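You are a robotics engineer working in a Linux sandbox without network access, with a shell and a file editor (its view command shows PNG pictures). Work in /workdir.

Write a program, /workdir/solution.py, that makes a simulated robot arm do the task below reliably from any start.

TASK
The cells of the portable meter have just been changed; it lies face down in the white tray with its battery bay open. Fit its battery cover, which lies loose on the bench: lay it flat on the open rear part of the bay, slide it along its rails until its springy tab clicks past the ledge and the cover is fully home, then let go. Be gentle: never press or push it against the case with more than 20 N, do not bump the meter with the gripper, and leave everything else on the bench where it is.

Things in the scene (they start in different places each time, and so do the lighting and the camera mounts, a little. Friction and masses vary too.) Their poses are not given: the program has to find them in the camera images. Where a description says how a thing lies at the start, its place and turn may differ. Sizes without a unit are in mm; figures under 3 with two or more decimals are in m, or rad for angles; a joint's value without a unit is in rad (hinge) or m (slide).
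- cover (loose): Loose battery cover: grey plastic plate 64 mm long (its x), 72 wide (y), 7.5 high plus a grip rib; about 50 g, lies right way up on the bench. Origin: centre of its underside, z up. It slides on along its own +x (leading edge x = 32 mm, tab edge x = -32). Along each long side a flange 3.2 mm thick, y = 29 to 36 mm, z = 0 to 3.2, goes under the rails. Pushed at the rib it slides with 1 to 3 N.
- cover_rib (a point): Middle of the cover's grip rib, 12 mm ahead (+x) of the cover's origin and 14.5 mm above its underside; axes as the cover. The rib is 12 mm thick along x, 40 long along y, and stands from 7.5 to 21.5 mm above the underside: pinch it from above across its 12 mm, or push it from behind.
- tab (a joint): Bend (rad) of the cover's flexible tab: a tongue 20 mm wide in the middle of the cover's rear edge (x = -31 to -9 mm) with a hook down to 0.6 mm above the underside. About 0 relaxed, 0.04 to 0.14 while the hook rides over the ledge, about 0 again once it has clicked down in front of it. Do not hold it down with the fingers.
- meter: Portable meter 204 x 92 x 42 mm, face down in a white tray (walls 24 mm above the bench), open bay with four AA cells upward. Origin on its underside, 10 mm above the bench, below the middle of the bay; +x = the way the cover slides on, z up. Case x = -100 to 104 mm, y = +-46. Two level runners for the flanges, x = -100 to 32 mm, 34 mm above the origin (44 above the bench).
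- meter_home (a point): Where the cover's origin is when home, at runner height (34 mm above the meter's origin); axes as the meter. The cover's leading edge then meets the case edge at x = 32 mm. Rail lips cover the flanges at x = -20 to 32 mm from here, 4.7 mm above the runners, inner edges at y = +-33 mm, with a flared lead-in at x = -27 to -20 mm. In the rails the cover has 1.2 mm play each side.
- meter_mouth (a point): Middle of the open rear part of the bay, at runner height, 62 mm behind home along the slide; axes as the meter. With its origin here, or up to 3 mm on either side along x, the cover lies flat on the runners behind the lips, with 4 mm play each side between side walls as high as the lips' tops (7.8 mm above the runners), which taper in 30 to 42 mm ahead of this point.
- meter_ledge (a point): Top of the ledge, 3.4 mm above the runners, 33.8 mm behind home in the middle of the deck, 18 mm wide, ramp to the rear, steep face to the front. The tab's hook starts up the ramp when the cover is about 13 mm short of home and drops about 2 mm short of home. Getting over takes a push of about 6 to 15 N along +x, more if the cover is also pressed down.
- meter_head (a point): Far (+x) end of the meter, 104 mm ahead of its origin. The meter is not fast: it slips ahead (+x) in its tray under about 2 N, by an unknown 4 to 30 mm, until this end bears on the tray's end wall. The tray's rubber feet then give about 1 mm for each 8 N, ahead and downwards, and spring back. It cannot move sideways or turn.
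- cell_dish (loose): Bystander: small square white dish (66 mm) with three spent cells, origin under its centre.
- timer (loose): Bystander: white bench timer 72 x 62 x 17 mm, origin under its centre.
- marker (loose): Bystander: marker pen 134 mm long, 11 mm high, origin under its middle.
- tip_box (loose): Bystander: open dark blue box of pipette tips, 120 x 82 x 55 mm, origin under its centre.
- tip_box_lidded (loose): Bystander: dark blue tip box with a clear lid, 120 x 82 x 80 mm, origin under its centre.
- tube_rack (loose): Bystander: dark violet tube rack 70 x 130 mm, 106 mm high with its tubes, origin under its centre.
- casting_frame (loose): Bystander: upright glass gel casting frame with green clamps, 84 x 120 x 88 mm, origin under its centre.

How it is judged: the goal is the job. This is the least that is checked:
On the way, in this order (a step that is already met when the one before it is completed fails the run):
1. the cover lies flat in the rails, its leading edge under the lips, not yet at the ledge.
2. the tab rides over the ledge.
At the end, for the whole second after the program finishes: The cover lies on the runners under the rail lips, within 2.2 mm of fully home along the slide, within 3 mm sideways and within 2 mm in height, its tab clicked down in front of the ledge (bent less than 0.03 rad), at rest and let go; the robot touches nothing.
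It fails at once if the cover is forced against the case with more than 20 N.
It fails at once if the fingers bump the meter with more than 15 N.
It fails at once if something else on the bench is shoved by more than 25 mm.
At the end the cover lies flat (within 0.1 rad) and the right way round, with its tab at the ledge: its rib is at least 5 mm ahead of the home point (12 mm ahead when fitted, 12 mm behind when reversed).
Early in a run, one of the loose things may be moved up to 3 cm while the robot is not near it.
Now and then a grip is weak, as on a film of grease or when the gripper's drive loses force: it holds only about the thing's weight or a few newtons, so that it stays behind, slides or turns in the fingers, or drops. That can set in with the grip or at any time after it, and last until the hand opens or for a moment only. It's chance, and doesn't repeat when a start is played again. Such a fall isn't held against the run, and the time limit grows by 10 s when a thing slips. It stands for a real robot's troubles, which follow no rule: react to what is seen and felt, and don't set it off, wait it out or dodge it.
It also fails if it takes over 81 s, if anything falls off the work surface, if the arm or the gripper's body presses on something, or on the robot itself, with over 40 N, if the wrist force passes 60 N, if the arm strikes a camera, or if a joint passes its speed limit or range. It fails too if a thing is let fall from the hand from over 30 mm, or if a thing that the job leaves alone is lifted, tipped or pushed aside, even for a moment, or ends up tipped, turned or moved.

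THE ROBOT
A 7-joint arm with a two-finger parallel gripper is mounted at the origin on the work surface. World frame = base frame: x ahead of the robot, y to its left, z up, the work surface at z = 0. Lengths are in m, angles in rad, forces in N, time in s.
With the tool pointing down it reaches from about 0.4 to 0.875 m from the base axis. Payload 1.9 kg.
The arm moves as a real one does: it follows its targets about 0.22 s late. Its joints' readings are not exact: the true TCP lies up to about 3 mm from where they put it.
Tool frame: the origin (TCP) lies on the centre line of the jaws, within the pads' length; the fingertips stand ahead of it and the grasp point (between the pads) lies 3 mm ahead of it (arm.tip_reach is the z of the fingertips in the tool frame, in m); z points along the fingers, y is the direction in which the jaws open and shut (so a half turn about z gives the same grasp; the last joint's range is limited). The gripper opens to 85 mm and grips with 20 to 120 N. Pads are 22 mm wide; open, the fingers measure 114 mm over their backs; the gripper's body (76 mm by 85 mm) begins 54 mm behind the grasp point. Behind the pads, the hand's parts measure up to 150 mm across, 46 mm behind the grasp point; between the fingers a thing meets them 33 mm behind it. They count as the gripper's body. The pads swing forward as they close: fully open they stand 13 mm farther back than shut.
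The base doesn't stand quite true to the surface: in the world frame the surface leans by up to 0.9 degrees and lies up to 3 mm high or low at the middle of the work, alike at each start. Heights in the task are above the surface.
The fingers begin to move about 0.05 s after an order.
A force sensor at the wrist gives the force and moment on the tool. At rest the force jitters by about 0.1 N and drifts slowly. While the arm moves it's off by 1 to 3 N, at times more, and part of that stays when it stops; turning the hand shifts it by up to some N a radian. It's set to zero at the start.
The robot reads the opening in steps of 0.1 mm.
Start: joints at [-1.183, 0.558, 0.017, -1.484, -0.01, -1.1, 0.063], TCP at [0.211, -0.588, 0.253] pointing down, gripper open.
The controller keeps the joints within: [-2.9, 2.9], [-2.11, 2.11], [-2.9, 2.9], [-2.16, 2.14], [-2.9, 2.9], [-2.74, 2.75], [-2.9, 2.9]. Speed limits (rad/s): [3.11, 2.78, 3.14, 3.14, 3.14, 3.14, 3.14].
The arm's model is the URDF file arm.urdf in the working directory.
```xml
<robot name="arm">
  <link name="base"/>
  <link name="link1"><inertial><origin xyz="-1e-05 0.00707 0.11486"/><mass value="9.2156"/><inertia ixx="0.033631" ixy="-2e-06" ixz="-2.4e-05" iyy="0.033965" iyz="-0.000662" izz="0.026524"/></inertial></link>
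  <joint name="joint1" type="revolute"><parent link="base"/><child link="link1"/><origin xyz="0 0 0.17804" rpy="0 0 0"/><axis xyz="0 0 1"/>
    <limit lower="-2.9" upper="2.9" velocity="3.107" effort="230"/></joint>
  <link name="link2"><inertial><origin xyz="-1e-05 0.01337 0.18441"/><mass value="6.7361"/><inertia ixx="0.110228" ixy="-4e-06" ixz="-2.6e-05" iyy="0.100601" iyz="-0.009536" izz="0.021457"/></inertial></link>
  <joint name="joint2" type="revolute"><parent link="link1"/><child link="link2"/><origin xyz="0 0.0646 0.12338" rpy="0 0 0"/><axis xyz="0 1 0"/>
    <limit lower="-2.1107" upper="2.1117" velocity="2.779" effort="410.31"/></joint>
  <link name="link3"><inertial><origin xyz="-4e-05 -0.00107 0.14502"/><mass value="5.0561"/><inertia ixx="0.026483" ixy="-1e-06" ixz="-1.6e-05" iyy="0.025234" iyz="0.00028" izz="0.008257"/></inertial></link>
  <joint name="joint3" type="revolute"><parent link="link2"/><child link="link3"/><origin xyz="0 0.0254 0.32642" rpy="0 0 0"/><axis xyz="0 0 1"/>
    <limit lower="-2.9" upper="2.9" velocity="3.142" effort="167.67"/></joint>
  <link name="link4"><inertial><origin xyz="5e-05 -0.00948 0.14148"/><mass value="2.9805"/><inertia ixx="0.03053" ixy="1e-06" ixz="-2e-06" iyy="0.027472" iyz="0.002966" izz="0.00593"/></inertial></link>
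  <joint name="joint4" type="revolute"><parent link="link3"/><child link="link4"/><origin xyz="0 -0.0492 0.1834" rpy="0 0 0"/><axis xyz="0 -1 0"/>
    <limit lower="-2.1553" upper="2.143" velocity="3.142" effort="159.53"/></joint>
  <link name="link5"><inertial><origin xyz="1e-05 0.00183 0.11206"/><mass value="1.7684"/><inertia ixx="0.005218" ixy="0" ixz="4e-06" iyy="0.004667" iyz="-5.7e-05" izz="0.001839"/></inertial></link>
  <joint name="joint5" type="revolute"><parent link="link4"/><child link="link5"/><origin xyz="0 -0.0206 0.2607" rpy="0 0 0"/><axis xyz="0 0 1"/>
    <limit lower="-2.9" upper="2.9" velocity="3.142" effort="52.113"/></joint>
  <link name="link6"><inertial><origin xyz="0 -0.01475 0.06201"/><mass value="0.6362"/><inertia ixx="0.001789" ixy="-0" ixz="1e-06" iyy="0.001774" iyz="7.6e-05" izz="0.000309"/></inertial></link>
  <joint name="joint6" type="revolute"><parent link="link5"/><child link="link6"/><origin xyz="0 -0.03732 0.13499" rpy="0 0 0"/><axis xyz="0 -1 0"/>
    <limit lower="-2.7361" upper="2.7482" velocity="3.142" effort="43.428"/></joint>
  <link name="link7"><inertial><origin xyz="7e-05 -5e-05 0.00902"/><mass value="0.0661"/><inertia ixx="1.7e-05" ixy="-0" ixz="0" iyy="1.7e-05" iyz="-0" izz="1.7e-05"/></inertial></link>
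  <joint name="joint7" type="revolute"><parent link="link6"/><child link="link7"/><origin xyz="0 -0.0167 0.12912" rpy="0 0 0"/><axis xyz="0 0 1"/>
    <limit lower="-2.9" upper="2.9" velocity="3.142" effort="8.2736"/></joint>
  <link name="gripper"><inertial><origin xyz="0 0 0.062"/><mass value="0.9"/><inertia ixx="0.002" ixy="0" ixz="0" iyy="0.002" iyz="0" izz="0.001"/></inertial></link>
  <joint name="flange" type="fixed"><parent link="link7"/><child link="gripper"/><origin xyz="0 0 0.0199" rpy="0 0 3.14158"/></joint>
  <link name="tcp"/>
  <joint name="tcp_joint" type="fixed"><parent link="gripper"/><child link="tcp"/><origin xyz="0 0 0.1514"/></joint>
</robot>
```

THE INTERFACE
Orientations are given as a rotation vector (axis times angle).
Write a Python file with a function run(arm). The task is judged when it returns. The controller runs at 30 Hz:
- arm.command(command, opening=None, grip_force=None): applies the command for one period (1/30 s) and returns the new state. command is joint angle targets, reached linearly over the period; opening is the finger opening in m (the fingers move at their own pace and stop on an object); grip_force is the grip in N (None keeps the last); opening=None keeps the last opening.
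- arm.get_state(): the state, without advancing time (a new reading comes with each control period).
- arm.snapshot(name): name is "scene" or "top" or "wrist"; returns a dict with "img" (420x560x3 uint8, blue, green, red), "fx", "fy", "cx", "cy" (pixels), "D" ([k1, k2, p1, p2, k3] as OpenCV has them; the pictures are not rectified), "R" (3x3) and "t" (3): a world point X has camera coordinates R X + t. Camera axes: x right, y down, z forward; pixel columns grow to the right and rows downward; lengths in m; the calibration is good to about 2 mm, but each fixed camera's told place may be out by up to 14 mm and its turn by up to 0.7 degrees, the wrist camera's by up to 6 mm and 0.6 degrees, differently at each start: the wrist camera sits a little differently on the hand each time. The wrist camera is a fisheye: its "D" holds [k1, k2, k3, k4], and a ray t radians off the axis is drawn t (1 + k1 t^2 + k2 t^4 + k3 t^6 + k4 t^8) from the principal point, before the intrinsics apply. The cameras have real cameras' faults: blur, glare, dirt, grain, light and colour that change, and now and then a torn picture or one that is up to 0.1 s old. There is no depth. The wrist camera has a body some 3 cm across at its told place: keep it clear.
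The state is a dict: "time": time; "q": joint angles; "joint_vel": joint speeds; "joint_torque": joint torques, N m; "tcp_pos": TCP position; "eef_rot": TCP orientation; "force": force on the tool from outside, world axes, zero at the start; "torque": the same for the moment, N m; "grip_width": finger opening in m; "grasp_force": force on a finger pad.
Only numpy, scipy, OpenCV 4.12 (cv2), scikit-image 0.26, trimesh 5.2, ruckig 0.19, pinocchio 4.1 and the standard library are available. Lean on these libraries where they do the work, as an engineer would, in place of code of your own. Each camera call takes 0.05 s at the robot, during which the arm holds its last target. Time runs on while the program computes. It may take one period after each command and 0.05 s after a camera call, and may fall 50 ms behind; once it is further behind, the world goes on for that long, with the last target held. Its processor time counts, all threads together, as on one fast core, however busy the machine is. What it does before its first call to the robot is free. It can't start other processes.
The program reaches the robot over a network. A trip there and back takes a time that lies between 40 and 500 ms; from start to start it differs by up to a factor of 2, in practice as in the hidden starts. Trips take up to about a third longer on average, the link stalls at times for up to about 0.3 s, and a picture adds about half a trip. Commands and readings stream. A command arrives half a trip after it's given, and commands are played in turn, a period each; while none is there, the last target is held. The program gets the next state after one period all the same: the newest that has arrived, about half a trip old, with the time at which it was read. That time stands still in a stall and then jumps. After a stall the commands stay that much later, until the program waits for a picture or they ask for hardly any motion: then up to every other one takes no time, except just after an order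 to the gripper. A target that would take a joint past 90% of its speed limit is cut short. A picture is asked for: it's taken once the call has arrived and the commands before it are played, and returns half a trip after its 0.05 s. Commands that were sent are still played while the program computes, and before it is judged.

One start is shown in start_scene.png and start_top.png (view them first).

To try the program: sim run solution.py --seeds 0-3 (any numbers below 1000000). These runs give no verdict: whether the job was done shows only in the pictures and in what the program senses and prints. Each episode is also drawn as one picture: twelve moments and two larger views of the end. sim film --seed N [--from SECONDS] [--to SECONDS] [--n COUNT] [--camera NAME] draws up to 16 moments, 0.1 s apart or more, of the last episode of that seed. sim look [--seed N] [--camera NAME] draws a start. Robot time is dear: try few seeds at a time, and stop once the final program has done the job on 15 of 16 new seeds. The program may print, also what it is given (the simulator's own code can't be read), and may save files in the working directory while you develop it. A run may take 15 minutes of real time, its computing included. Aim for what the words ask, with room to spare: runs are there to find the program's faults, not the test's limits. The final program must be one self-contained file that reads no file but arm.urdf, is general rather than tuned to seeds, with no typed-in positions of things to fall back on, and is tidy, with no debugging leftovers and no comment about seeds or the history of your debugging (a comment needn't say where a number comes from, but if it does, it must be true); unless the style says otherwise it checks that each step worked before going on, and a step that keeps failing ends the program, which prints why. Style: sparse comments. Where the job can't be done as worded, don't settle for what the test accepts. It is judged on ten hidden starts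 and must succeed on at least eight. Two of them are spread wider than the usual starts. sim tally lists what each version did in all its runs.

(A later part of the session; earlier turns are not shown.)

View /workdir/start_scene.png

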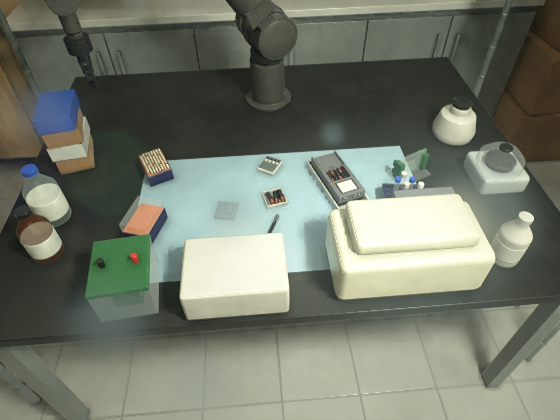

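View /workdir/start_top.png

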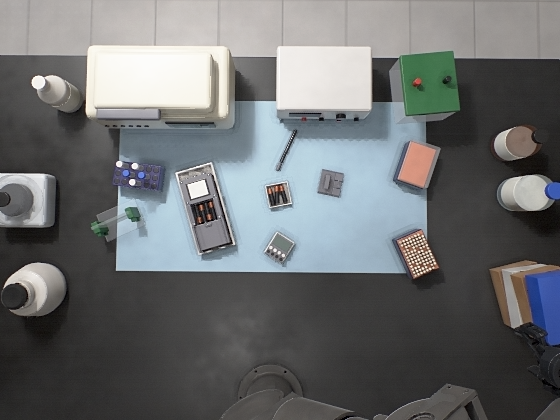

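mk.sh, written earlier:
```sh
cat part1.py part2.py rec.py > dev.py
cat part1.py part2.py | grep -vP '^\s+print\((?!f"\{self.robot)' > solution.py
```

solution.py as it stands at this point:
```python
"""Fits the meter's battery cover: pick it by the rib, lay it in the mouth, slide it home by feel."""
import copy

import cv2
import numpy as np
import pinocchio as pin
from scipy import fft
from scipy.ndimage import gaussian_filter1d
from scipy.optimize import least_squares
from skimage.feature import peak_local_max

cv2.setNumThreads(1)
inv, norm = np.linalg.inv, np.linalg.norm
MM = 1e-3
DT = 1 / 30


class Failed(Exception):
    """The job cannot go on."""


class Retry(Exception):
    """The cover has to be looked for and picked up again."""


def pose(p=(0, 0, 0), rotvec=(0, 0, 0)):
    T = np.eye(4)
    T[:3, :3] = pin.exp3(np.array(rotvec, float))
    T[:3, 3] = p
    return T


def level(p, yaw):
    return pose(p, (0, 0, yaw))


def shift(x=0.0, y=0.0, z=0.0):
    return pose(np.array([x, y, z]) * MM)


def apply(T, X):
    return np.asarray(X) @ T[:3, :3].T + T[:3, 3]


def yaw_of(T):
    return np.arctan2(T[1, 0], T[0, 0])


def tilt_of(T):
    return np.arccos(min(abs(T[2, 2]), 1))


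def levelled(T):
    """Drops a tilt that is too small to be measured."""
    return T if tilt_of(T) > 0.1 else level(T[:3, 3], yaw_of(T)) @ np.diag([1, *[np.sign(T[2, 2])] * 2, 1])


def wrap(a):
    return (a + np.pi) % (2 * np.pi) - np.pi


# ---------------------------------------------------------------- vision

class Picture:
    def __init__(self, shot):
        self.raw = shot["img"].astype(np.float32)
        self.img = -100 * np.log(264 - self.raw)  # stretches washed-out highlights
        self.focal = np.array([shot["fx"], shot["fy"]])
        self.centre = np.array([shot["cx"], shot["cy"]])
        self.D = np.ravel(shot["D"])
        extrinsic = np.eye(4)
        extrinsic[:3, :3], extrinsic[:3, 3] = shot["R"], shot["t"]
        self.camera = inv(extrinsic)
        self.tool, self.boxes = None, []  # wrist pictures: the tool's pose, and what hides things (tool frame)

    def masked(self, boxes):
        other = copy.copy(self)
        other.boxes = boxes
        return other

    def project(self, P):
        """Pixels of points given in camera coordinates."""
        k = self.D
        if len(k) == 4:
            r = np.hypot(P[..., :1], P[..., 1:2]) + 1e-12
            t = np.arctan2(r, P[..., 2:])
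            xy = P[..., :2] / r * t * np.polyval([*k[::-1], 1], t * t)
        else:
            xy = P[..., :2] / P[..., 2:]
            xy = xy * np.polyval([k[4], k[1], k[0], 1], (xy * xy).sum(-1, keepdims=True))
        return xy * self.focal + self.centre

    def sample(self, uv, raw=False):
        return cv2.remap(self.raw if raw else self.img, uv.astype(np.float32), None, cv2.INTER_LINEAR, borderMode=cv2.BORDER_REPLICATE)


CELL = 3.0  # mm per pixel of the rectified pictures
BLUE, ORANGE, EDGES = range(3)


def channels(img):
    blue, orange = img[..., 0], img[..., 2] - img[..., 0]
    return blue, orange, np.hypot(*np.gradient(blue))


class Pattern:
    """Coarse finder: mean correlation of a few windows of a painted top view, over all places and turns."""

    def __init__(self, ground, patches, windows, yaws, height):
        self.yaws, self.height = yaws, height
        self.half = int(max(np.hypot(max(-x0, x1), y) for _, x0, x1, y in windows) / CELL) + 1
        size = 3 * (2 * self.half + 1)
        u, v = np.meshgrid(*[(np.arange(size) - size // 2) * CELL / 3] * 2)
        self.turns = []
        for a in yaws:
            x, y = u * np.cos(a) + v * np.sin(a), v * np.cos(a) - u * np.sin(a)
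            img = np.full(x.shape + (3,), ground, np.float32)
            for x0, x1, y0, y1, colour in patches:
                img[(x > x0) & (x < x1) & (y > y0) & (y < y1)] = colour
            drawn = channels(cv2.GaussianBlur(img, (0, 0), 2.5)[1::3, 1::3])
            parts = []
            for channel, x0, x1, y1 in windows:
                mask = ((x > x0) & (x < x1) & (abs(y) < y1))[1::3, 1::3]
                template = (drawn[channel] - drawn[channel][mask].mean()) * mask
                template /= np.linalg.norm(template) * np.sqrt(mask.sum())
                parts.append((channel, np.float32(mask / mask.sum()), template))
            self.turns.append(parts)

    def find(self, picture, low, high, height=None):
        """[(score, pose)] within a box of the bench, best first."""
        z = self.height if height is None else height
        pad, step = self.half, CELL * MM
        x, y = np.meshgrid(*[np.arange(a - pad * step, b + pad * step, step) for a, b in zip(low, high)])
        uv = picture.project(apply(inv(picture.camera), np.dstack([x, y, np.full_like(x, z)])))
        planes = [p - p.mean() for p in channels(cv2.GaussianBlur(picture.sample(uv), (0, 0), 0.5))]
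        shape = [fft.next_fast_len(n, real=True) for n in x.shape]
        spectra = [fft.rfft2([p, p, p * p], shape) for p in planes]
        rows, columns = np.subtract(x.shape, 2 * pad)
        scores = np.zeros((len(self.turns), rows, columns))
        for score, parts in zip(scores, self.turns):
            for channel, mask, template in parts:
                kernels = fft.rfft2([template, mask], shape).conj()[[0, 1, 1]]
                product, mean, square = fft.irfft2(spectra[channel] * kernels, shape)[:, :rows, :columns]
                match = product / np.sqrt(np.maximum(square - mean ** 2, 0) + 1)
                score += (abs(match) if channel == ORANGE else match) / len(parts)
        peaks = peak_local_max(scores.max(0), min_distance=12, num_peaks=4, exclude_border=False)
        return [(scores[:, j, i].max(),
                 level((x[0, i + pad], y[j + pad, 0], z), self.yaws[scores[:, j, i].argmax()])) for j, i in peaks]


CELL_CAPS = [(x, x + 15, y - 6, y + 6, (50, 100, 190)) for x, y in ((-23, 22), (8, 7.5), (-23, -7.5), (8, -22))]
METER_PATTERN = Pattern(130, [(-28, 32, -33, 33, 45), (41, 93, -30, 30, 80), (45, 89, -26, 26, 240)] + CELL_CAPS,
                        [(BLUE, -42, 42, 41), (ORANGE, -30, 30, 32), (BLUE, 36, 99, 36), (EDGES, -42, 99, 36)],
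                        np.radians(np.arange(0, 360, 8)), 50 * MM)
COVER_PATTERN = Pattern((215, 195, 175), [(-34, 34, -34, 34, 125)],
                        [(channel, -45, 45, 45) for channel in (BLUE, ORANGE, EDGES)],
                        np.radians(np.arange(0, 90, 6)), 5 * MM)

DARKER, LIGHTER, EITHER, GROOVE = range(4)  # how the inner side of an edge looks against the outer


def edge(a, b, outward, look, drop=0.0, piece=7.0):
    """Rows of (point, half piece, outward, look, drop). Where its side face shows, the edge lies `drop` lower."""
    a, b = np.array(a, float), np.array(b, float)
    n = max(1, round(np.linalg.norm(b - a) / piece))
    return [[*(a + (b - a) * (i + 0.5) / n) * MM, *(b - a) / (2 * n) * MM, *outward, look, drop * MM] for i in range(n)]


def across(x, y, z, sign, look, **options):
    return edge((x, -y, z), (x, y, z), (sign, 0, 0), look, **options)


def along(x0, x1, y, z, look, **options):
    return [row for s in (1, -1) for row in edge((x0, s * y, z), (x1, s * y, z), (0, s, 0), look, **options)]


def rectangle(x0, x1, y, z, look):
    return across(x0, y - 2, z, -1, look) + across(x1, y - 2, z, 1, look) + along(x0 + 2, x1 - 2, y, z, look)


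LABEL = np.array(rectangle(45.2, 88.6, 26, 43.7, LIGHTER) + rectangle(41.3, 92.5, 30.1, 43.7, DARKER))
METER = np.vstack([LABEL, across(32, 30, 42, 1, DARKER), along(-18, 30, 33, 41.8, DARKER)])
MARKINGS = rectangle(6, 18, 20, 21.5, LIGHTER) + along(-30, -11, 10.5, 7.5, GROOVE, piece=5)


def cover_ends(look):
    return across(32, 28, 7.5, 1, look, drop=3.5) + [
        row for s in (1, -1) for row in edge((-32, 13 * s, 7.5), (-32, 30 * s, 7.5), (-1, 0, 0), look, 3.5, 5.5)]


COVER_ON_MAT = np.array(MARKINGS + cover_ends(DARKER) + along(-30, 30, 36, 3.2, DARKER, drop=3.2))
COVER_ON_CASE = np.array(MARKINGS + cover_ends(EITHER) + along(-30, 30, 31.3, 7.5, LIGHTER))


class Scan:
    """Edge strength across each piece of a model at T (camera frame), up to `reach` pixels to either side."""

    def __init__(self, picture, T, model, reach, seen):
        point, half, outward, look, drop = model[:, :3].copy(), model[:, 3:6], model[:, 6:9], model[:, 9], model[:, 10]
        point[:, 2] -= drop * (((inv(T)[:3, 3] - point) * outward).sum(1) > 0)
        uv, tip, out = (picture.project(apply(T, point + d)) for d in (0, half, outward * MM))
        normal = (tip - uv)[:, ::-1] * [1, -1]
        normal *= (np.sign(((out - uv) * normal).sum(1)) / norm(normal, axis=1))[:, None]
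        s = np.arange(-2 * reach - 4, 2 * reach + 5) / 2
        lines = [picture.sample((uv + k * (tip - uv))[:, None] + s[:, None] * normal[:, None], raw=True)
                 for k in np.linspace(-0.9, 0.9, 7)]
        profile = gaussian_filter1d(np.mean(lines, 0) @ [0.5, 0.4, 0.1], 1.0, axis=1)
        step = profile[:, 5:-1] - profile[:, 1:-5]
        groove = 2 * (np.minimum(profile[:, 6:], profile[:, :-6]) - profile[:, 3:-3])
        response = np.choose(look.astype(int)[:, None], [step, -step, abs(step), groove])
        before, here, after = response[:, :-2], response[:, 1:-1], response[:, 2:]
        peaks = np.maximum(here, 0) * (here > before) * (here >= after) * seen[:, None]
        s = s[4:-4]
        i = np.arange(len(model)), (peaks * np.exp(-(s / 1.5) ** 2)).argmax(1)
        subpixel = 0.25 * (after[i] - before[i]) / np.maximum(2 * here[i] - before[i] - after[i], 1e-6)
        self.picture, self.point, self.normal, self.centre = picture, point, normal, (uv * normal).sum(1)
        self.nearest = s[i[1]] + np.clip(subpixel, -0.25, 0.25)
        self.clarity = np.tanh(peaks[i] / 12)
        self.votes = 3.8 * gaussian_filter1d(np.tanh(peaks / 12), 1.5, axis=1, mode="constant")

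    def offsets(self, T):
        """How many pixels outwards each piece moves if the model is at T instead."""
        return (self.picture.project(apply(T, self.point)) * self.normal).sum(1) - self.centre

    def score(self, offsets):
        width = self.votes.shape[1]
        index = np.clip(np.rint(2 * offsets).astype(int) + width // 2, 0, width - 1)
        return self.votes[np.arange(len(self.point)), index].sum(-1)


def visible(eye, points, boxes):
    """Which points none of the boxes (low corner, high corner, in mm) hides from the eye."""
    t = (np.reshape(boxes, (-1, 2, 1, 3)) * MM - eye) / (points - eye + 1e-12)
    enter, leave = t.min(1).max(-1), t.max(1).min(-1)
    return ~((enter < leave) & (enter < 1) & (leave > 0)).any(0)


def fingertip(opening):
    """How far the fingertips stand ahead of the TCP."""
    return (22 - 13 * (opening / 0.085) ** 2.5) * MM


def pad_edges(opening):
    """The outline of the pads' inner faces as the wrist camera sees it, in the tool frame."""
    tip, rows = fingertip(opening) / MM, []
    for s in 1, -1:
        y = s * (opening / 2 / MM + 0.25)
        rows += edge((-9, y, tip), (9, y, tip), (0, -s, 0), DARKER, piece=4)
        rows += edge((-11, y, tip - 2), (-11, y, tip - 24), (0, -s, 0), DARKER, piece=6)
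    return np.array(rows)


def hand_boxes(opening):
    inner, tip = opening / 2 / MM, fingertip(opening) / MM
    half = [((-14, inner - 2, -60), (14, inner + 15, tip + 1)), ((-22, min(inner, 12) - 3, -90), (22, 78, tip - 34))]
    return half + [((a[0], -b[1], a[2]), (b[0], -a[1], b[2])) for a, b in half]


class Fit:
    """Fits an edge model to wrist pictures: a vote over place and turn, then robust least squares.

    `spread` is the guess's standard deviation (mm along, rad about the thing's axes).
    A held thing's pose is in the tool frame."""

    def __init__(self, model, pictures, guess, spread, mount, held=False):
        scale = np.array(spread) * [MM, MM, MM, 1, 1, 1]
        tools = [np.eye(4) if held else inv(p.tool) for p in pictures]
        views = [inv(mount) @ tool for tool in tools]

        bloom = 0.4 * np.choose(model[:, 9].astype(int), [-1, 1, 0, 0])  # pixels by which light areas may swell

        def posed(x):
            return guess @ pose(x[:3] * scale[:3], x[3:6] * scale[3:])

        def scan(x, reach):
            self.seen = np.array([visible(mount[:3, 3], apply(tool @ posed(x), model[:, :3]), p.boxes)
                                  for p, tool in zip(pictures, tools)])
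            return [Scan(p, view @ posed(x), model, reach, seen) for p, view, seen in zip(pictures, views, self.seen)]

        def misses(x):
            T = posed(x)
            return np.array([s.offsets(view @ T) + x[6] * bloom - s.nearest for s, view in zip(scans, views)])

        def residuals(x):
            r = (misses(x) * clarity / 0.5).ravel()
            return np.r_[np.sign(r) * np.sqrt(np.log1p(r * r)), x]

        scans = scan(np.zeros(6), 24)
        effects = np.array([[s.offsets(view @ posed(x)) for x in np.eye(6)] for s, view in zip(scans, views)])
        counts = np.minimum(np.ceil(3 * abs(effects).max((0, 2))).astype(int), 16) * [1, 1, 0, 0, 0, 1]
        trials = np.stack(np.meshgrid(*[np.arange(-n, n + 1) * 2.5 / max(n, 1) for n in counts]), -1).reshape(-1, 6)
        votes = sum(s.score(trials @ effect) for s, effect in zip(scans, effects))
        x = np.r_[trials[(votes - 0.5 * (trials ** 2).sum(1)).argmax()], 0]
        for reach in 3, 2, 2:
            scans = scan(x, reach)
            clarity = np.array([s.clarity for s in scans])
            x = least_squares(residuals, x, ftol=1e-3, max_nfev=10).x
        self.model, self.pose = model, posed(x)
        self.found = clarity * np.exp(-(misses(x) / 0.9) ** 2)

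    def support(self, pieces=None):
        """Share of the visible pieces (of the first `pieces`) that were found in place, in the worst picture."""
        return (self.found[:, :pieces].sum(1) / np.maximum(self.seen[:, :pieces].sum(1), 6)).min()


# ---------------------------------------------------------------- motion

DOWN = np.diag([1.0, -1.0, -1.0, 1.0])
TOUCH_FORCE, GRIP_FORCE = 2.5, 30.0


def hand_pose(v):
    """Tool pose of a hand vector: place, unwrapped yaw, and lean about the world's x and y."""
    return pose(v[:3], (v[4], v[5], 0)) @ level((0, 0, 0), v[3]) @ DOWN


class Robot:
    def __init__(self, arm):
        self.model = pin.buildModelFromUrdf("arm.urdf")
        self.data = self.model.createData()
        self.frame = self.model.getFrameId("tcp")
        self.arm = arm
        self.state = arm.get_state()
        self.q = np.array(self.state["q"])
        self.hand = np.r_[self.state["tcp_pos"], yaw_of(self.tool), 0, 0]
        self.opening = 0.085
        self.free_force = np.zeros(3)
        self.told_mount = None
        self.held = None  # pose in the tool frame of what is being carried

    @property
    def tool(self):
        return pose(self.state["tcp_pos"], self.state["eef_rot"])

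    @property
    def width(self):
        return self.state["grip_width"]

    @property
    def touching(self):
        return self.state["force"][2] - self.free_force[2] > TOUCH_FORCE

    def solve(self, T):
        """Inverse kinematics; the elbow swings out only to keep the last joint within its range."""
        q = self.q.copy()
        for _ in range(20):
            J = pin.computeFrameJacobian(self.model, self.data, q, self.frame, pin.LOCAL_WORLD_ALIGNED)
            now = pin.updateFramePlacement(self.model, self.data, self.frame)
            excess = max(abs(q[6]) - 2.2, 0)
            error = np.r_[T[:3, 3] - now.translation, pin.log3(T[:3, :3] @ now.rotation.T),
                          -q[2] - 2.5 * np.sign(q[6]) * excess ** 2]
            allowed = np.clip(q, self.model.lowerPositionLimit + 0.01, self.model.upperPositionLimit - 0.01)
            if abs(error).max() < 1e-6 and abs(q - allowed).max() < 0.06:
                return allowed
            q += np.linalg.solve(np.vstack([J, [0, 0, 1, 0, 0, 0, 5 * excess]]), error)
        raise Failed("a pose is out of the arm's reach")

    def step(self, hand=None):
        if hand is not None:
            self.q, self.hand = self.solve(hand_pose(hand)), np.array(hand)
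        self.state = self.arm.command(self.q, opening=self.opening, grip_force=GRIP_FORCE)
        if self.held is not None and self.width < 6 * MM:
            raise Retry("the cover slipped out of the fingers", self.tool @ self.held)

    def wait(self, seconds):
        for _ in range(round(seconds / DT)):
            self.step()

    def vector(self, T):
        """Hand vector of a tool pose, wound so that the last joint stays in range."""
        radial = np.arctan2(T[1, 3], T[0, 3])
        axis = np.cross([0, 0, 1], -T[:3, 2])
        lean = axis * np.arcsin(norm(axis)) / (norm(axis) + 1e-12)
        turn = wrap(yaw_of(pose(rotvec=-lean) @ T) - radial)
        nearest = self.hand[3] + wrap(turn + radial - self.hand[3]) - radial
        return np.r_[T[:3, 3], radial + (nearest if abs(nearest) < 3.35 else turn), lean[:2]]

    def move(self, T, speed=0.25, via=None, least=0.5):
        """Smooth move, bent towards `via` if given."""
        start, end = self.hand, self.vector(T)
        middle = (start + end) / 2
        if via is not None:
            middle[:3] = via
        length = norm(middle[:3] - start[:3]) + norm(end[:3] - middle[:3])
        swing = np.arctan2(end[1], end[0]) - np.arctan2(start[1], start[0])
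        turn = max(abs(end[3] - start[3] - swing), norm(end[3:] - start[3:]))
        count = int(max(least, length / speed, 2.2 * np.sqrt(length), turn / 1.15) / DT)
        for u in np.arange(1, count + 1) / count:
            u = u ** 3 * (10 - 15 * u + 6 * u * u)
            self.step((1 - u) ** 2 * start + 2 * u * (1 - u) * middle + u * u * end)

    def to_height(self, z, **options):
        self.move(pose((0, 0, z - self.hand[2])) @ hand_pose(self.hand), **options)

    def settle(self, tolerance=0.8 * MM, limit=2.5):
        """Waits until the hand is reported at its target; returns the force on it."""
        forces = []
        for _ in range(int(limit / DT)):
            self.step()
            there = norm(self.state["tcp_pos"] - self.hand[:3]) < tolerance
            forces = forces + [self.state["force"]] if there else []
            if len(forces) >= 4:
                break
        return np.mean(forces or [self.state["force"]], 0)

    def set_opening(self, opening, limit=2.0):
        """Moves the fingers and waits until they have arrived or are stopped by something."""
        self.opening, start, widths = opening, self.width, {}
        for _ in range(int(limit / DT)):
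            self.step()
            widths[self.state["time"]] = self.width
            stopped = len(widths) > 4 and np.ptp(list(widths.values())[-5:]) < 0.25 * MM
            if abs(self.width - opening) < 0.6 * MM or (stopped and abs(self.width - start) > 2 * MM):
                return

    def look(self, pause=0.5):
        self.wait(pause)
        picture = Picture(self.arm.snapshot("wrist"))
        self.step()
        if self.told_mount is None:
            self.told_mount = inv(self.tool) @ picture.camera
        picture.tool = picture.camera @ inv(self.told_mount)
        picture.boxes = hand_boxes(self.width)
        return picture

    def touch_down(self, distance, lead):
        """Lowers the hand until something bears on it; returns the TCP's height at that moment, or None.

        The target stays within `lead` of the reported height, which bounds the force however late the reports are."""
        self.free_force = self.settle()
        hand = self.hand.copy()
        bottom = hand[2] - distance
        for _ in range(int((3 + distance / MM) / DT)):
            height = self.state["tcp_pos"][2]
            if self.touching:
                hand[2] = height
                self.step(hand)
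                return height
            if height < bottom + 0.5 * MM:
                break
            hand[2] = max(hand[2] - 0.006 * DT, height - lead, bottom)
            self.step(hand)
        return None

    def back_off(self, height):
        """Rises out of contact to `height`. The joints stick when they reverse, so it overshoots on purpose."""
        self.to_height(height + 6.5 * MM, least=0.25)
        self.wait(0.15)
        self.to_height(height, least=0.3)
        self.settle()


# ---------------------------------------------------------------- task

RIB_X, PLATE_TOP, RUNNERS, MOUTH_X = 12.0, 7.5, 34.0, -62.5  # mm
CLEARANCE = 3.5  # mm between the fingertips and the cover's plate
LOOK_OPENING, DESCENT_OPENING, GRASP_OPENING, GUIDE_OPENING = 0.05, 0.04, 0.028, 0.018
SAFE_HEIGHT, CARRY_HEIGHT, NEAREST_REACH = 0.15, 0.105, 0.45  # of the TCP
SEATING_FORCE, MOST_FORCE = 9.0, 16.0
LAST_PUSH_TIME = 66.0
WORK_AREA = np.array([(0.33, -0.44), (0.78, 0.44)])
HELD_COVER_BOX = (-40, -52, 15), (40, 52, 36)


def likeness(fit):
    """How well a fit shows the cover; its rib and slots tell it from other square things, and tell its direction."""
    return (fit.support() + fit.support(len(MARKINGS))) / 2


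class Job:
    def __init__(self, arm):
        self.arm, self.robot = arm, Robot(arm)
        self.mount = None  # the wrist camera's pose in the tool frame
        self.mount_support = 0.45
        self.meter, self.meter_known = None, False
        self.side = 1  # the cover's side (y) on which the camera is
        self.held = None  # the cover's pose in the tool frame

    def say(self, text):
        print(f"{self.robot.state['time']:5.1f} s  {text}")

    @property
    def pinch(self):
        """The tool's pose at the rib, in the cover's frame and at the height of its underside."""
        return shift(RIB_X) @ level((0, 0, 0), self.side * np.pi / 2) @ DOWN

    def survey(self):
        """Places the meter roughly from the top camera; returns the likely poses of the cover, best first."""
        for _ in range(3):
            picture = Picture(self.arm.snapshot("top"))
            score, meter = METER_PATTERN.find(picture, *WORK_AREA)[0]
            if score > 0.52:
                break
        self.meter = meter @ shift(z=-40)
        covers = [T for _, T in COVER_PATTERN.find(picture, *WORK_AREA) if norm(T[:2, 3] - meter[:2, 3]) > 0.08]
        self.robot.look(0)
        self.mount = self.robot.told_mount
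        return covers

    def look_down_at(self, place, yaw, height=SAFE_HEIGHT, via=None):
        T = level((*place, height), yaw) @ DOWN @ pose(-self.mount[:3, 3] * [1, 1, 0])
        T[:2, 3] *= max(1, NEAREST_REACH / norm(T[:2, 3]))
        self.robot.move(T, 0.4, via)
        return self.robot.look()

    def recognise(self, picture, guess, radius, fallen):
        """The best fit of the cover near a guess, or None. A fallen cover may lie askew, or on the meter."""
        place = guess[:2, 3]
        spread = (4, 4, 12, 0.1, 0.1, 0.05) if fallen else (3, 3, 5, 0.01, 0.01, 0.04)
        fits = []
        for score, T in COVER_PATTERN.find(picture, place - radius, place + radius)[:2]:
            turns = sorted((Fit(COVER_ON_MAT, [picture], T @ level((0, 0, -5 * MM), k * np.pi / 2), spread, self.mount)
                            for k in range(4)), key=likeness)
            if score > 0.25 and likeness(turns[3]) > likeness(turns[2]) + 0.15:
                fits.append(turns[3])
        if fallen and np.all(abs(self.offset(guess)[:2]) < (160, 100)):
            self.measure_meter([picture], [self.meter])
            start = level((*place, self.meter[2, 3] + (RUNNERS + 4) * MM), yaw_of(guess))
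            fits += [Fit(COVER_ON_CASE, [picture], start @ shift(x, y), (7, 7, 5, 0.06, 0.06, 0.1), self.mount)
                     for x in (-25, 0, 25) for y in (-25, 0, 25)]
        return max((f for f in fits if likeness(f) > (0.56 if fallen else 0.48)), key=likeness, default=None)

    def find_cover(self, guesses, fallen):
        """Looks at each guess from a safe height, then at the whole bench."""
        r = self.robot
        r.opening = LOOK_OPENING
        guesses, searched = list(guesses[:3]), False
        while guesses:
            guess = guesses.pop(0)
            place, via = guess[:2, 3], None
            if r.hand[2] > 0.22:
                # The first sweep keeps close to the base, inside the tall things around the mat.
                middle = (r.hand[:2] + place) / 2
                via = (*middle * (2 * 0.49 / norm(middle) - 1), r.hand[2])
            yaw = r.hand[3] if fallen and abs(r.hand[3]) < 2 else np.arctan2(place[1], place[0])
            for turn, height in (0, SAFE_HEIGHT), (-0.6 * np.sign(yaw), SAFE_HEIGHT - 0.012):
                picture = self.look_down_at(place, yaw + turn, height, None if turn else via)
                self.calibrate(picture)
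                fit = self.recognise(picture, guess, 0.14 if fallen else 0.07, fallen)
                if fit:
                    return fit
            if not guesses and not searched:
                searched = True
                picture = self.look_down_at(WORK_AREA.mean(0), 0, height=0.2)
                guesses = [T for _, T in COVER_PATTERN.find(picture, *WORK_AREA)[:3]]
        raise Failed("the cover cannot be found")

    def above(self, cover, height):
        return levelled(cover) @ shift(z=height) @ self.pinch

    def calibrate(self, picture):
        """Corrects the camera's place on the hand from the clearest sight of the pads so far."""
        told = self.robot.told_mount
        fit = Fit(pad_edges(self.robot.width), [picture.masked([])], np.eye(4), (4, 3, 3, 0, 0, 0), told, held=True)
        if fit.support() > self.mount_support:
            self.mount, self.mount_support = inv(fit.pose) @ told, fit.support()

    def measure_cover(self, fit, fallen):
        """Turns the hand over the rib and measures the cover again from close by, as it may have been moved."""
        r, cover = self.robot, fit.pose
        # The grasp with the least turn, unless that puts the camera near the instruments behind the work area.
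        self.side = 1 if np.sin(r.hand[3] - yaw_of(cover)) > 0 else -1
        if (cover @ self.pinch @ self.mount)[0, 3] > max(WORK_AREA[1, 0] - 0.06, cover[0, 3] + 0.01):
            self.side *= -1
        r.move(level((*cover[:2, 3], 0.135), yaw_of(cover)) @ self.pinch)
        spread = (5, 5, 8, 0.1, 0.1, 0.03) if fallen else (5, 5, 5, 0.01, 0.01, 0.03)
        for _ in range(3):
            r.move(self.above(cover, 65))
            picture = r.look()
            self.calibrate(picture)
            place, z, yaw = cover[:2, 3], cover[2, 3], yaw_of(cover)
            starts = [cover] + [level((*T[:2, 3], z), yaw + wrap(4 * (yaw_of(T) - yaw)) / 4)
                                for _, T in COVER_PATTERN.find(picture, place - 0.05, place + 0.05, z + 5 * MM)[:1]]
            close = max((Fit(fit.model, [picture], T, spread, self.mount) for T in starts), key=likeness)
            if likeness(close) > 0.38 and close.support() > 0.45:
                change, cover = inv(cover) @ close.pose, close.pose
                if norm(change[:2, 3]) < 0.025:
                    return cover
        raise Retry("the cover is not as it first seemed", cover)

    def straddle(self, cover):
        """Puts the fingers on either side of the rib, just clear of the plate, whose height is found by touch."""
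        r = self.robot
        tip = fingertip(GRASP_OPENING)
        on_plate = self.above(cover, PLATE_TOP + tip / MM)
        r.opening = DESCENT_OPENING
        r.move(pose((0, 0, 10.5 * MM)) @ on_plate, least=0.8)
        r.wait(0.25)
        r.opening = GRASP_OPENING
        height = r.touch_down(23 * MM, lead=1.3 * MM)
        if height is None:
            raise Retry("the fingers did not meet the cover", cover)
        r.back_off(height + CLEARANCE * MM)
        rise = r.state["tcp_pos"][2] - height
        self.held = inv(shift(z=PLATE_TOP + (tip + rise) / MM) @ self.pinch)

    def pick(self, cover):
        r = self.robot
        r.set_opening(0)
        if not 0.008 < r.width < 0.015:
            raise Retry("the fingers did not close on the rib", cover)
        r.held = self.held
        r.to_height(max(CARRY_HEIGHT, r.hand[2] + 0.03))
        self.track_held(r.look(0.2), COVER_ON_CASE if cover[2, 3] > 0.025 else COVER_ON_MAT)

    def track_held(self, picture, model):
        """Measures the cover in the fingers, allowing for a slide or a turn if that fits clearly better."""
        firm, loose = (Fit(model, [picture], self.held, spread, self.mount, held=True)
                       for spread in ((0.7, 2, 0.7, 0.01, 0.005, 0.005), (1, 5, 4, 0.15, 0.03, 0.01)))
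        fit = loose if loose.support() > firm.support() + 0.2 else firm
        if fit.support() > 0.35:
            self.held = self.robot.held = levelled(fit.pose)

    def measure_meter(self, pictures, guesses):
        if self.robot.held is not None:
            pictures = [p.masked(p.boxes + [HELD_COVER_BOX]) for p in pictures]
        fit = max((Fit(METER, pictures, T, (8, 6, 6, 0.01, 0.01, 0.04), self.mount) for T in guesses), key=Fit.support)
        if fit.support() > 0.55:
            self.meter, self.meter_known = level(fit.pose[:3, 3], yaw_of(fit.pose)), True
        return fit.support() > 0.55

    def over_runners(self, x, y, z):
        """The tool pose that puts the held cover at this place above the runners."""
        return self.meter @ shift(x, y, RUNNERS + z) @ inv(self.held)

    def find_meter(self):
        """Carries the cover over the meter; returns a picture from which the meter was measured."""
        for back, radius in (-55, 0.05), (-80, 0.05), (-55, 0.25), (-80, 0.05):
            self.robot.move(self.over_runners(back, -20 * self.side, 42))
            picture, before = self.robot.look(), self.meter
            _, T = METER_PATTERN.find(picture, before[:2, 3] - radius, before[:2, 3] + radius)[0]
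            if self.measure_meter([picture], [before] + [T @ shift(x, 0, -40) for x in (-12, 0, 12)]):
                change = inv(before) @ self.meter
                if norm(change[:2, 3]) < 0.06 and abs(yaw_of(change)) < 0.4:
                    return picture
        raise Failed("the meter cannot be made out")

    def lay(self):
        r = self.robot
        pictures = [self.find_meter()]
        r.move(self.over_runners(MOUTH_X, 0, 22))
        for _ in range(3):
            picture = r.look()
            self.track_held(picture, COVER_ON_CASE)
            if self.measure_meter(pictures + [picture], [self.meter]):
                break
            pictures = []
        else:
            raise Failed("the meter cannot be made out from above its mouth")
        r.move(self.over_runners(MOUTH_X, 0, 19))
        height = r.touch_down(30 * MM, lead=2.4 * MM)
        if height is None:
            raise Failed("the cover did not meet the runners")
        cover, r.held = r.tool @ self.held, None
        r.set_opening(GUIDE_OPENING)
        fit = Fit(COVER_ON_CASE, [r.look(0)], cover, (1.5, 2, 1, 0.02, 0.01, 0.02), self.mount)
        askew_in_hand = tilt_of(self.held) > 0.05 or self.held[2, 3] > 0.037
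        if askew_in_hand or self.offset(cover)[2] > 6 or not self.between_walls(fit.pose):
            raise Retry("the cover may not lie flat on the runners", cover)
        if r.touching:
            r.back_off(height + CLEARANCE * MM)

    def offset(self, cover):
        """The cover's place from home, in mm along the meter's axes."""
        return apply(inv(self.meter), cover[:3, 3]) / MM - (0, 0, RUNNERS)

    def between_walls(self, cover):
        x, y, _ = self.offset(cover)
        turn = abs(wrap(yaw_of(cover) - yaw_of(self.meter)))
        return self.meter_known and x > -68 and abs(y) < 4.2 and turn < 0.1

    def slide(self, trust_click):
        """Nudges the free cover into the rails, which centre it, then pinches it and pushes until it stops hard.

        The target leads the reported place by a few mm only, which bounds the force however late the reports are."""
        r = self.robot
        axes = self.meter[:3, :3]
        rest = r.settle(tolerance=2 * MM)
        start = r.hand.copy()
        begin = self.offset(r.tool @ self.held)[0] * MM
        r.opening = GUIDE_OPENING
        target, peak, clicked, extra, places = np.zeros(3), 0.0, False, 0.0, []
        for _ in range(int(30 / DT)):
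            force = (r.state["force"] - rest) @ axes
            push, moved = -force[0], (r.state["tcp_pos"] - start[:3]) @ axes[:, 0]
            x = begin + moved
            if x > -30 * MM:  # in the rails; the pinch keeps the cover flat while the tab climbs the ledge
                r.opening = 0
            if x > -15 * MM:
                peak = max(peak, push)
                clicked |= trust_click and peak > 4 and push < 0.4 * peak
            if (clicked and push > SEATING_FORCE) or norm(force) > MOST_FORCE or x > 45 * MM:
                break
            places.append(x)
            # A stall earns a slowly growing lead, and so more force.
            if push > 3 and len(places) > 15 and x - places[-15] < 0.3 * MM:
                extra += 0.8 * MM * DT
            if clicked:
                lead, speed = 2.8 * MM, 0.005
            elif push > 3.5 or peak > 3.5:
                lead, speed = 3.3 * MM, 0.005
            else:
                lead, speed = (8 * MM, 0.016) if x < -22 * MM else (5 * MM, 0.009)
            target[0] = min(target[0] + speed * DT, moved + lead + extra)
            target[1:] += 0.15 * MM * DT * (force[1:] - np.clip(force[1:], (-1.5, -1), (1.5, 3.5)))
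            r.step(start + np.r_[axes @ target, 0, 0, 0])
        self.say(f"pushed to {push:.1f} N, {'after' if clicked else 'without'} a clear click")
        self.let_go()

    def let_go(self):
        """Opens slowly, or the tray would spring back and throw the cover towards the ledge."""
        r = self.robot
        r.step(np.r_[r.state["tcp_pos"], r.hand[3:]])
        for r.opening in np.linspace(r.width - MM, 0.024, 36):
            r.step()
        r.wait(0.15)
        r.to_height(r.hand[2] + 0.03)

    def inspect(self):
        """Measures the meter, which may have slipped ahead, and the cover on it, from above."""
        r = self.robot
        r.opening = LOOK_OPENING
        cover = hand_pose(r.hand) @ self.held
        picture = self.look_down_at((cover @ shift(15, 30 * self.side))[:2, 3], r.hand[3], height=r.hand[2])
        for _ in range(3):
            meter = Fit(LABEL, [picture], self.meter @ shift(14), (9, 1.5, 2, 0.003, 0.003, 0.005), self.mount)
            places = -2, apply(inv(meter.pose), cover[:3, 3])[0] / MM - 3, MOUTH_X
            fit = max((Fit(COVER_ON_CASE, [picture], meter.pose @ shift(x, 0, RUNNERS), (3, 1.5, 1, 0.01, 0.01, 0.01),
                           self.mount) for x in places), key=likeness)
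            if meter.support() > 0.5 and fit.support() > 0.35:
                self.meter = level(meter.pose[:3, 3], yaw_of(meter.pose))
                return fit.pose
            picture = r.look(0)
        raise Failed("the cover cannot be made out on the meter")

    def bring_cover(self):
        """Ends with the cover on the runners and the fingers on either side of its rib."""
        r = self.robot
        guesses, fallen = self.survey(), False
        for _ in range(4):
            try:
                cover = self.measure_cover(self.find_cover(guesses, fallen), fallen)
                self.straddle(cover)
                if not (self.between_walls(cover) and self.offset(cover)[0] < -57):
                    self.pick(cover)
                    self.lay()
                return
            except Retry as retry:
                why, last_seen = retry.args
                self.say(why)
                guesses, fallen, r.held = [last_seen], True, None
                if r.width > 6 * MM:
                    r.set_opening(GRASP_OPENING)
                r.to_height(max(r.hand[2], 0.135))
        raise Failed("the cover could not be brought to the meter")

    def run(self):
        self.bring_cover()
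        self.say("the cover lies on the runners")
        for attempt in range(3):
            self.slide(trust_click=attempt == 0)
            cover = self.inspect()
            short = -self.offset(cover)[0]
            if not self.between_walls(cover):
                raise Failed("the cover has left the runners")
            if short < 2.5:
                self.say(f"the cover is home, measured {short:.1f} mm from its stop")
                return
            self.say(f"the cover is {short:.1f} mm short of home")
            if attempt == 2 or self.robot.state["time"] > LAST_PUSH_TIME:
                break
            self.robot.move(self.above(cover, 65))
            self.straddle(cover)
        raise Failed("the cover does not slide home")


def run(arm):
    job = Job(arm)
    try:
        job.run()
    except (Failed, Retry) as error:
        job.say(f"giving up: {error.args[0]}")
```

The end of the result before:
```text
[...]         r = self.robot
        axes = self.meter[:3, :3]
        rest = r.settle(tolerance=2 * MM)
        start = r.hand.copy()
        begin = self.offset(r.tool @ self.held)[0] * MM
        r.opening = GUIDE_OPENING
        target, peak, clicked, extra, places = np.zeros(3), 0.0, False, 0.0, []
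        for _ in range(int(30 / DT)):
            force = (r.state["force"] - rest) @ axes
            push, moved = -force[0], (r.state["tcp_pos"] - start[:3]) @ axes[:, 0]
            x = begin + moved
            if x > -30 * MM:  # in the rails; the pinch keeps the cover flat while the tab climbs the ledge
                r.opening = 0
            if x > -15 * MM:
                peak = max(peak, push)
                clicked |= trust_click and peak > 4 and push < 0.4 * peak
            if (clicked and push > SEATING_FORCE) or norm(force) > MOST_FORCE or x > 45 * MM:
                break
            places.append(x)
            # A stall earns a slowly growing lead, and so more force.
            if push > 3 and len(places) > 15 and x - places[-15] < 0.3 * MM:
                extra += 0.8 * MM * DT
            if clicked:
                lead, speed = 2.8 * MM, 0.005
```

```bash
cd /workdir; python - <<'E'
s=open('part2.py').read()
def rep(a,b):
    global s
    assert a in s,a
    s=s.replace(a,b)
rep("(0.78, 0.44)","(0.74, 0.44)");rep("WORK_AREA[1, 0] - 0.06","WORK_AREA[1, 0] - 0.02")
rep("peak > 4 and","peak > 3.5 and");rep("elif push > 3.5 or peak > 3.5:","elif max(push, peak) > 3.5:")
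rep('''        for r.opening in np.linspace(r.width - MM, 0.024, 36):
''','''        for opening in np.linspace(r.width - MM, 0.024, 36):
            r.opening = opening
''')
open('part2.py','w').write(s)
s=open('part1.py').read()
rep("        return cv2.remap(self.raw if raw else self.img, uv","        image = self.raw if raw else self.img\n        return cv2.remap(image, uv")
rep("for tool in tools]\n\n        bloom","for tool in tools]\n        bloom")
rep('''"""The cover has to be looked for and picked up again."""''','''"""The cover has to be looked for and picked up again. Carries the reason and the cover's last known pose."""''')
open('part1.py','w').write(s)
E
sh mk.sh; awk 'length>120' solution.py
(cat dev.py; sed 's/s.n = 12/s.n = 25/' slip.py; echo "COND=lambda s,st,z: abs(s.log[-1][0]-s.log[-2][0]).max()>1e-4") > dev_lift.py
(cat dev.py; sed 's/s.n = 12/s.n = 4/' slip.py; echo "COND=lambda s,st,z: z>.1 and np.abs(st['joint_vel']).max()>.3 and abs(st['tcp_pos'][1])<.13") > dev_carry.py
sim run dev_lift.py --seeds 25; sim run dev_carry.py --seeds 14
```

```text
seed 25: ran (50.17 s, 0.68 s of it while the program computed)
  peaks (forces smoothed over 0.04 s; joint_speed as a share of its limit): {'wrist_N': 16.28, 'joint_speed': 0.57}
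  printed:
    pads [-3.19 -4.55 -1.28] 0.9797651400626683
    likeness [0.85 0.25 0.3  0.3  0.86]
    pads [-2.16 -4.69 -1.87] 0.9319767790659808
    measure [607.41  95.04  -5.6 ] 0.00039820381100146094 0.6561723012983706 0.7710794373630809
    touch 4.506223847752778
    held [ 2.3  10.97 31.96] [0.06 0.35 0.07] [12.72 10.98 28.46]
     13.8 s  the cover slipped out of the fingers
    pads [-2.62 -4.59 -1.79] 0.9717980667898621
    likeness [0.85 0.32 0.35 0.35 0.84]
    likeness [0.66 0.38 0.42 0.44 0.45]
    pads [-2.12 -4.69 -1.88] 0.9307640816013981
    measure [623.68  81.93  -3.58] 0.03992325962534029 0.6674881063244831 0.8008740312413154
    touch 2.7742865025080743
    held [ 0.42 11.87 32.63] [0.72 0.79 0.11] [-0.54 11.81 32.28]
    meter [ 547.84 -182.32   10.5 ] [2.4  0.92]
    held [ 1.43 11.75 32.73] [0.93 0.94 0.01] [ 1.5  11.69 33.03]
    meter [ 547.98 -182.33   10.28] [2.36 0.93]
    laid [-61.98   0.51   0.57]
    rel [-62.02   1.07   0.56] 0.8207121644254143
     35.9 s  the cover lies on the runners
     45.5 s  pushed to 9.4 N, after a clear click
    0.020097302860881655 9.436354831600685 [-9.44 -1.8   3.4 ] 0.0 [ 0.09 -0.    0.  ]
    inspect [-0.91 -0.04 33.19] 0.9779026132741725 0.8174292095198168
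     48.7 s  the cover is home, measured 0.9 mm from its stop
    d/r1416.pkl
seed 25 drawn, picture: /workdir/pics/film_26_25.png
1 run
seed 14: ran (63.25 s, 1.43 s of it while the program computed)
  peaks (forces smoothed over 0.04 s; joint_speed as a share of its limit): {'wrist_N': 13.4, 'joint_speed': 0.53}
  printed:
    pads [-2.96  0.53 -1.27] 0.9856672769819019
    likeness [0.8  0.25 0.3  0.32 0.85]
    pads [-2.99  0.48 -1.33] 0.9567279147292391
    measure [ 642.98 -259.5    -1.06] 0.002465518857784548 0.6856111499718666 0.7595874151388262
    touch 4.444906271287127
    held [ 1.75 12.14 32.36] [0.72 0.77 0.08] [ 0.87 12.07 32.51]
     14.4 s  the cover slipped out of the fingers
    pads [-2.53  0.67 -1.26] 0.7759990426940278
    likeness [0.61 0.37 0.39 0.42 0.44]
    likeness [0.59 0.22 0.23 0.26 0.29]
    pads [-2.88  0.53 -1.16] 0.9837802822740038
    likeness [0.62 0.25 0.27 0.32 0.35]
    likeness [0.61 0.32 0.38 0.41 0.41]
    pads [-3.24  0.53 -1.13] 0.9879131161661394
    likeness [0.6  0.22 0.26 0.38 0.43]
    likeness [0.6  0.38 0.42 0.43 0.57]
    pads [-3.31  0.6  -1.21] 0.9698635617929411
    likeness [0.61 0.23 0.3  0.4  0.44]
    likeness [0.61 0.38 0.38 0.42 0.54]
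    pads [-3.51  0.57 -1.38] 0.7518055772659145
    likeness [0.51 0.14 0.24 0.26 0.29]
    likeness [0.45 0.31 0.34 0.35 0.4 ]
    pads [-0.66  0.23 -0.44] 0.5469212519132577
    likeness [0.49 0.12 0.13 0.23 0.24]
    likeness [0.47 0.3  0.37 0.38 0.39]
    pads [-3.2   0.55 -1.23] 0.9862109355321084
    likeness [0.63 0.24 0.3  0.41 0.79]
    likeness [0.61 0.38 0.39 0.52 0.55]
    pads [-2.72  0.51 -1.3 ] 0.9524186458814382
    measure [559.86  45.76   7.07] 0.1944774373609113 0.6844294903755818 0.6497668084745675
    touch 1.1278519460159036
    held [-0.08 12.64 32.61] [0.54 0.63 0.1 ] [-1.22 12.56 32.48]
    meter [580.83 211.08   5.76] [11.61  0.92]
    held [ 0.29 12.36 32.97] [0.65 0.74 0.06] [-0.89 12.37 34.36]
    meter [580.73 210.95   6.07] [11.47  0.92]
    laid [-62.29   0.72   2.8 ]
    rel [-62.2    0.63   1.9 ] 0.6575755270172556
     49.9 s  the cover lies on the runners
     58.4 s  pushed to 9.3 N, after a clear click
    0.012888959671291042 9.329833605604389 [-9.33 -0.03  3.71] 0.0 [0.08 0.   0.  ]
    inspect [-0.75 -0.39 33.46] 0.9353773529561522 0.5912874639394787
     61.8 s  the cover is home, measured 0.7 mm from its stop
    d/r3489.pkl
seed 14 drawn, picture: /workdir/pics/film_27_14.png
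1 run
```

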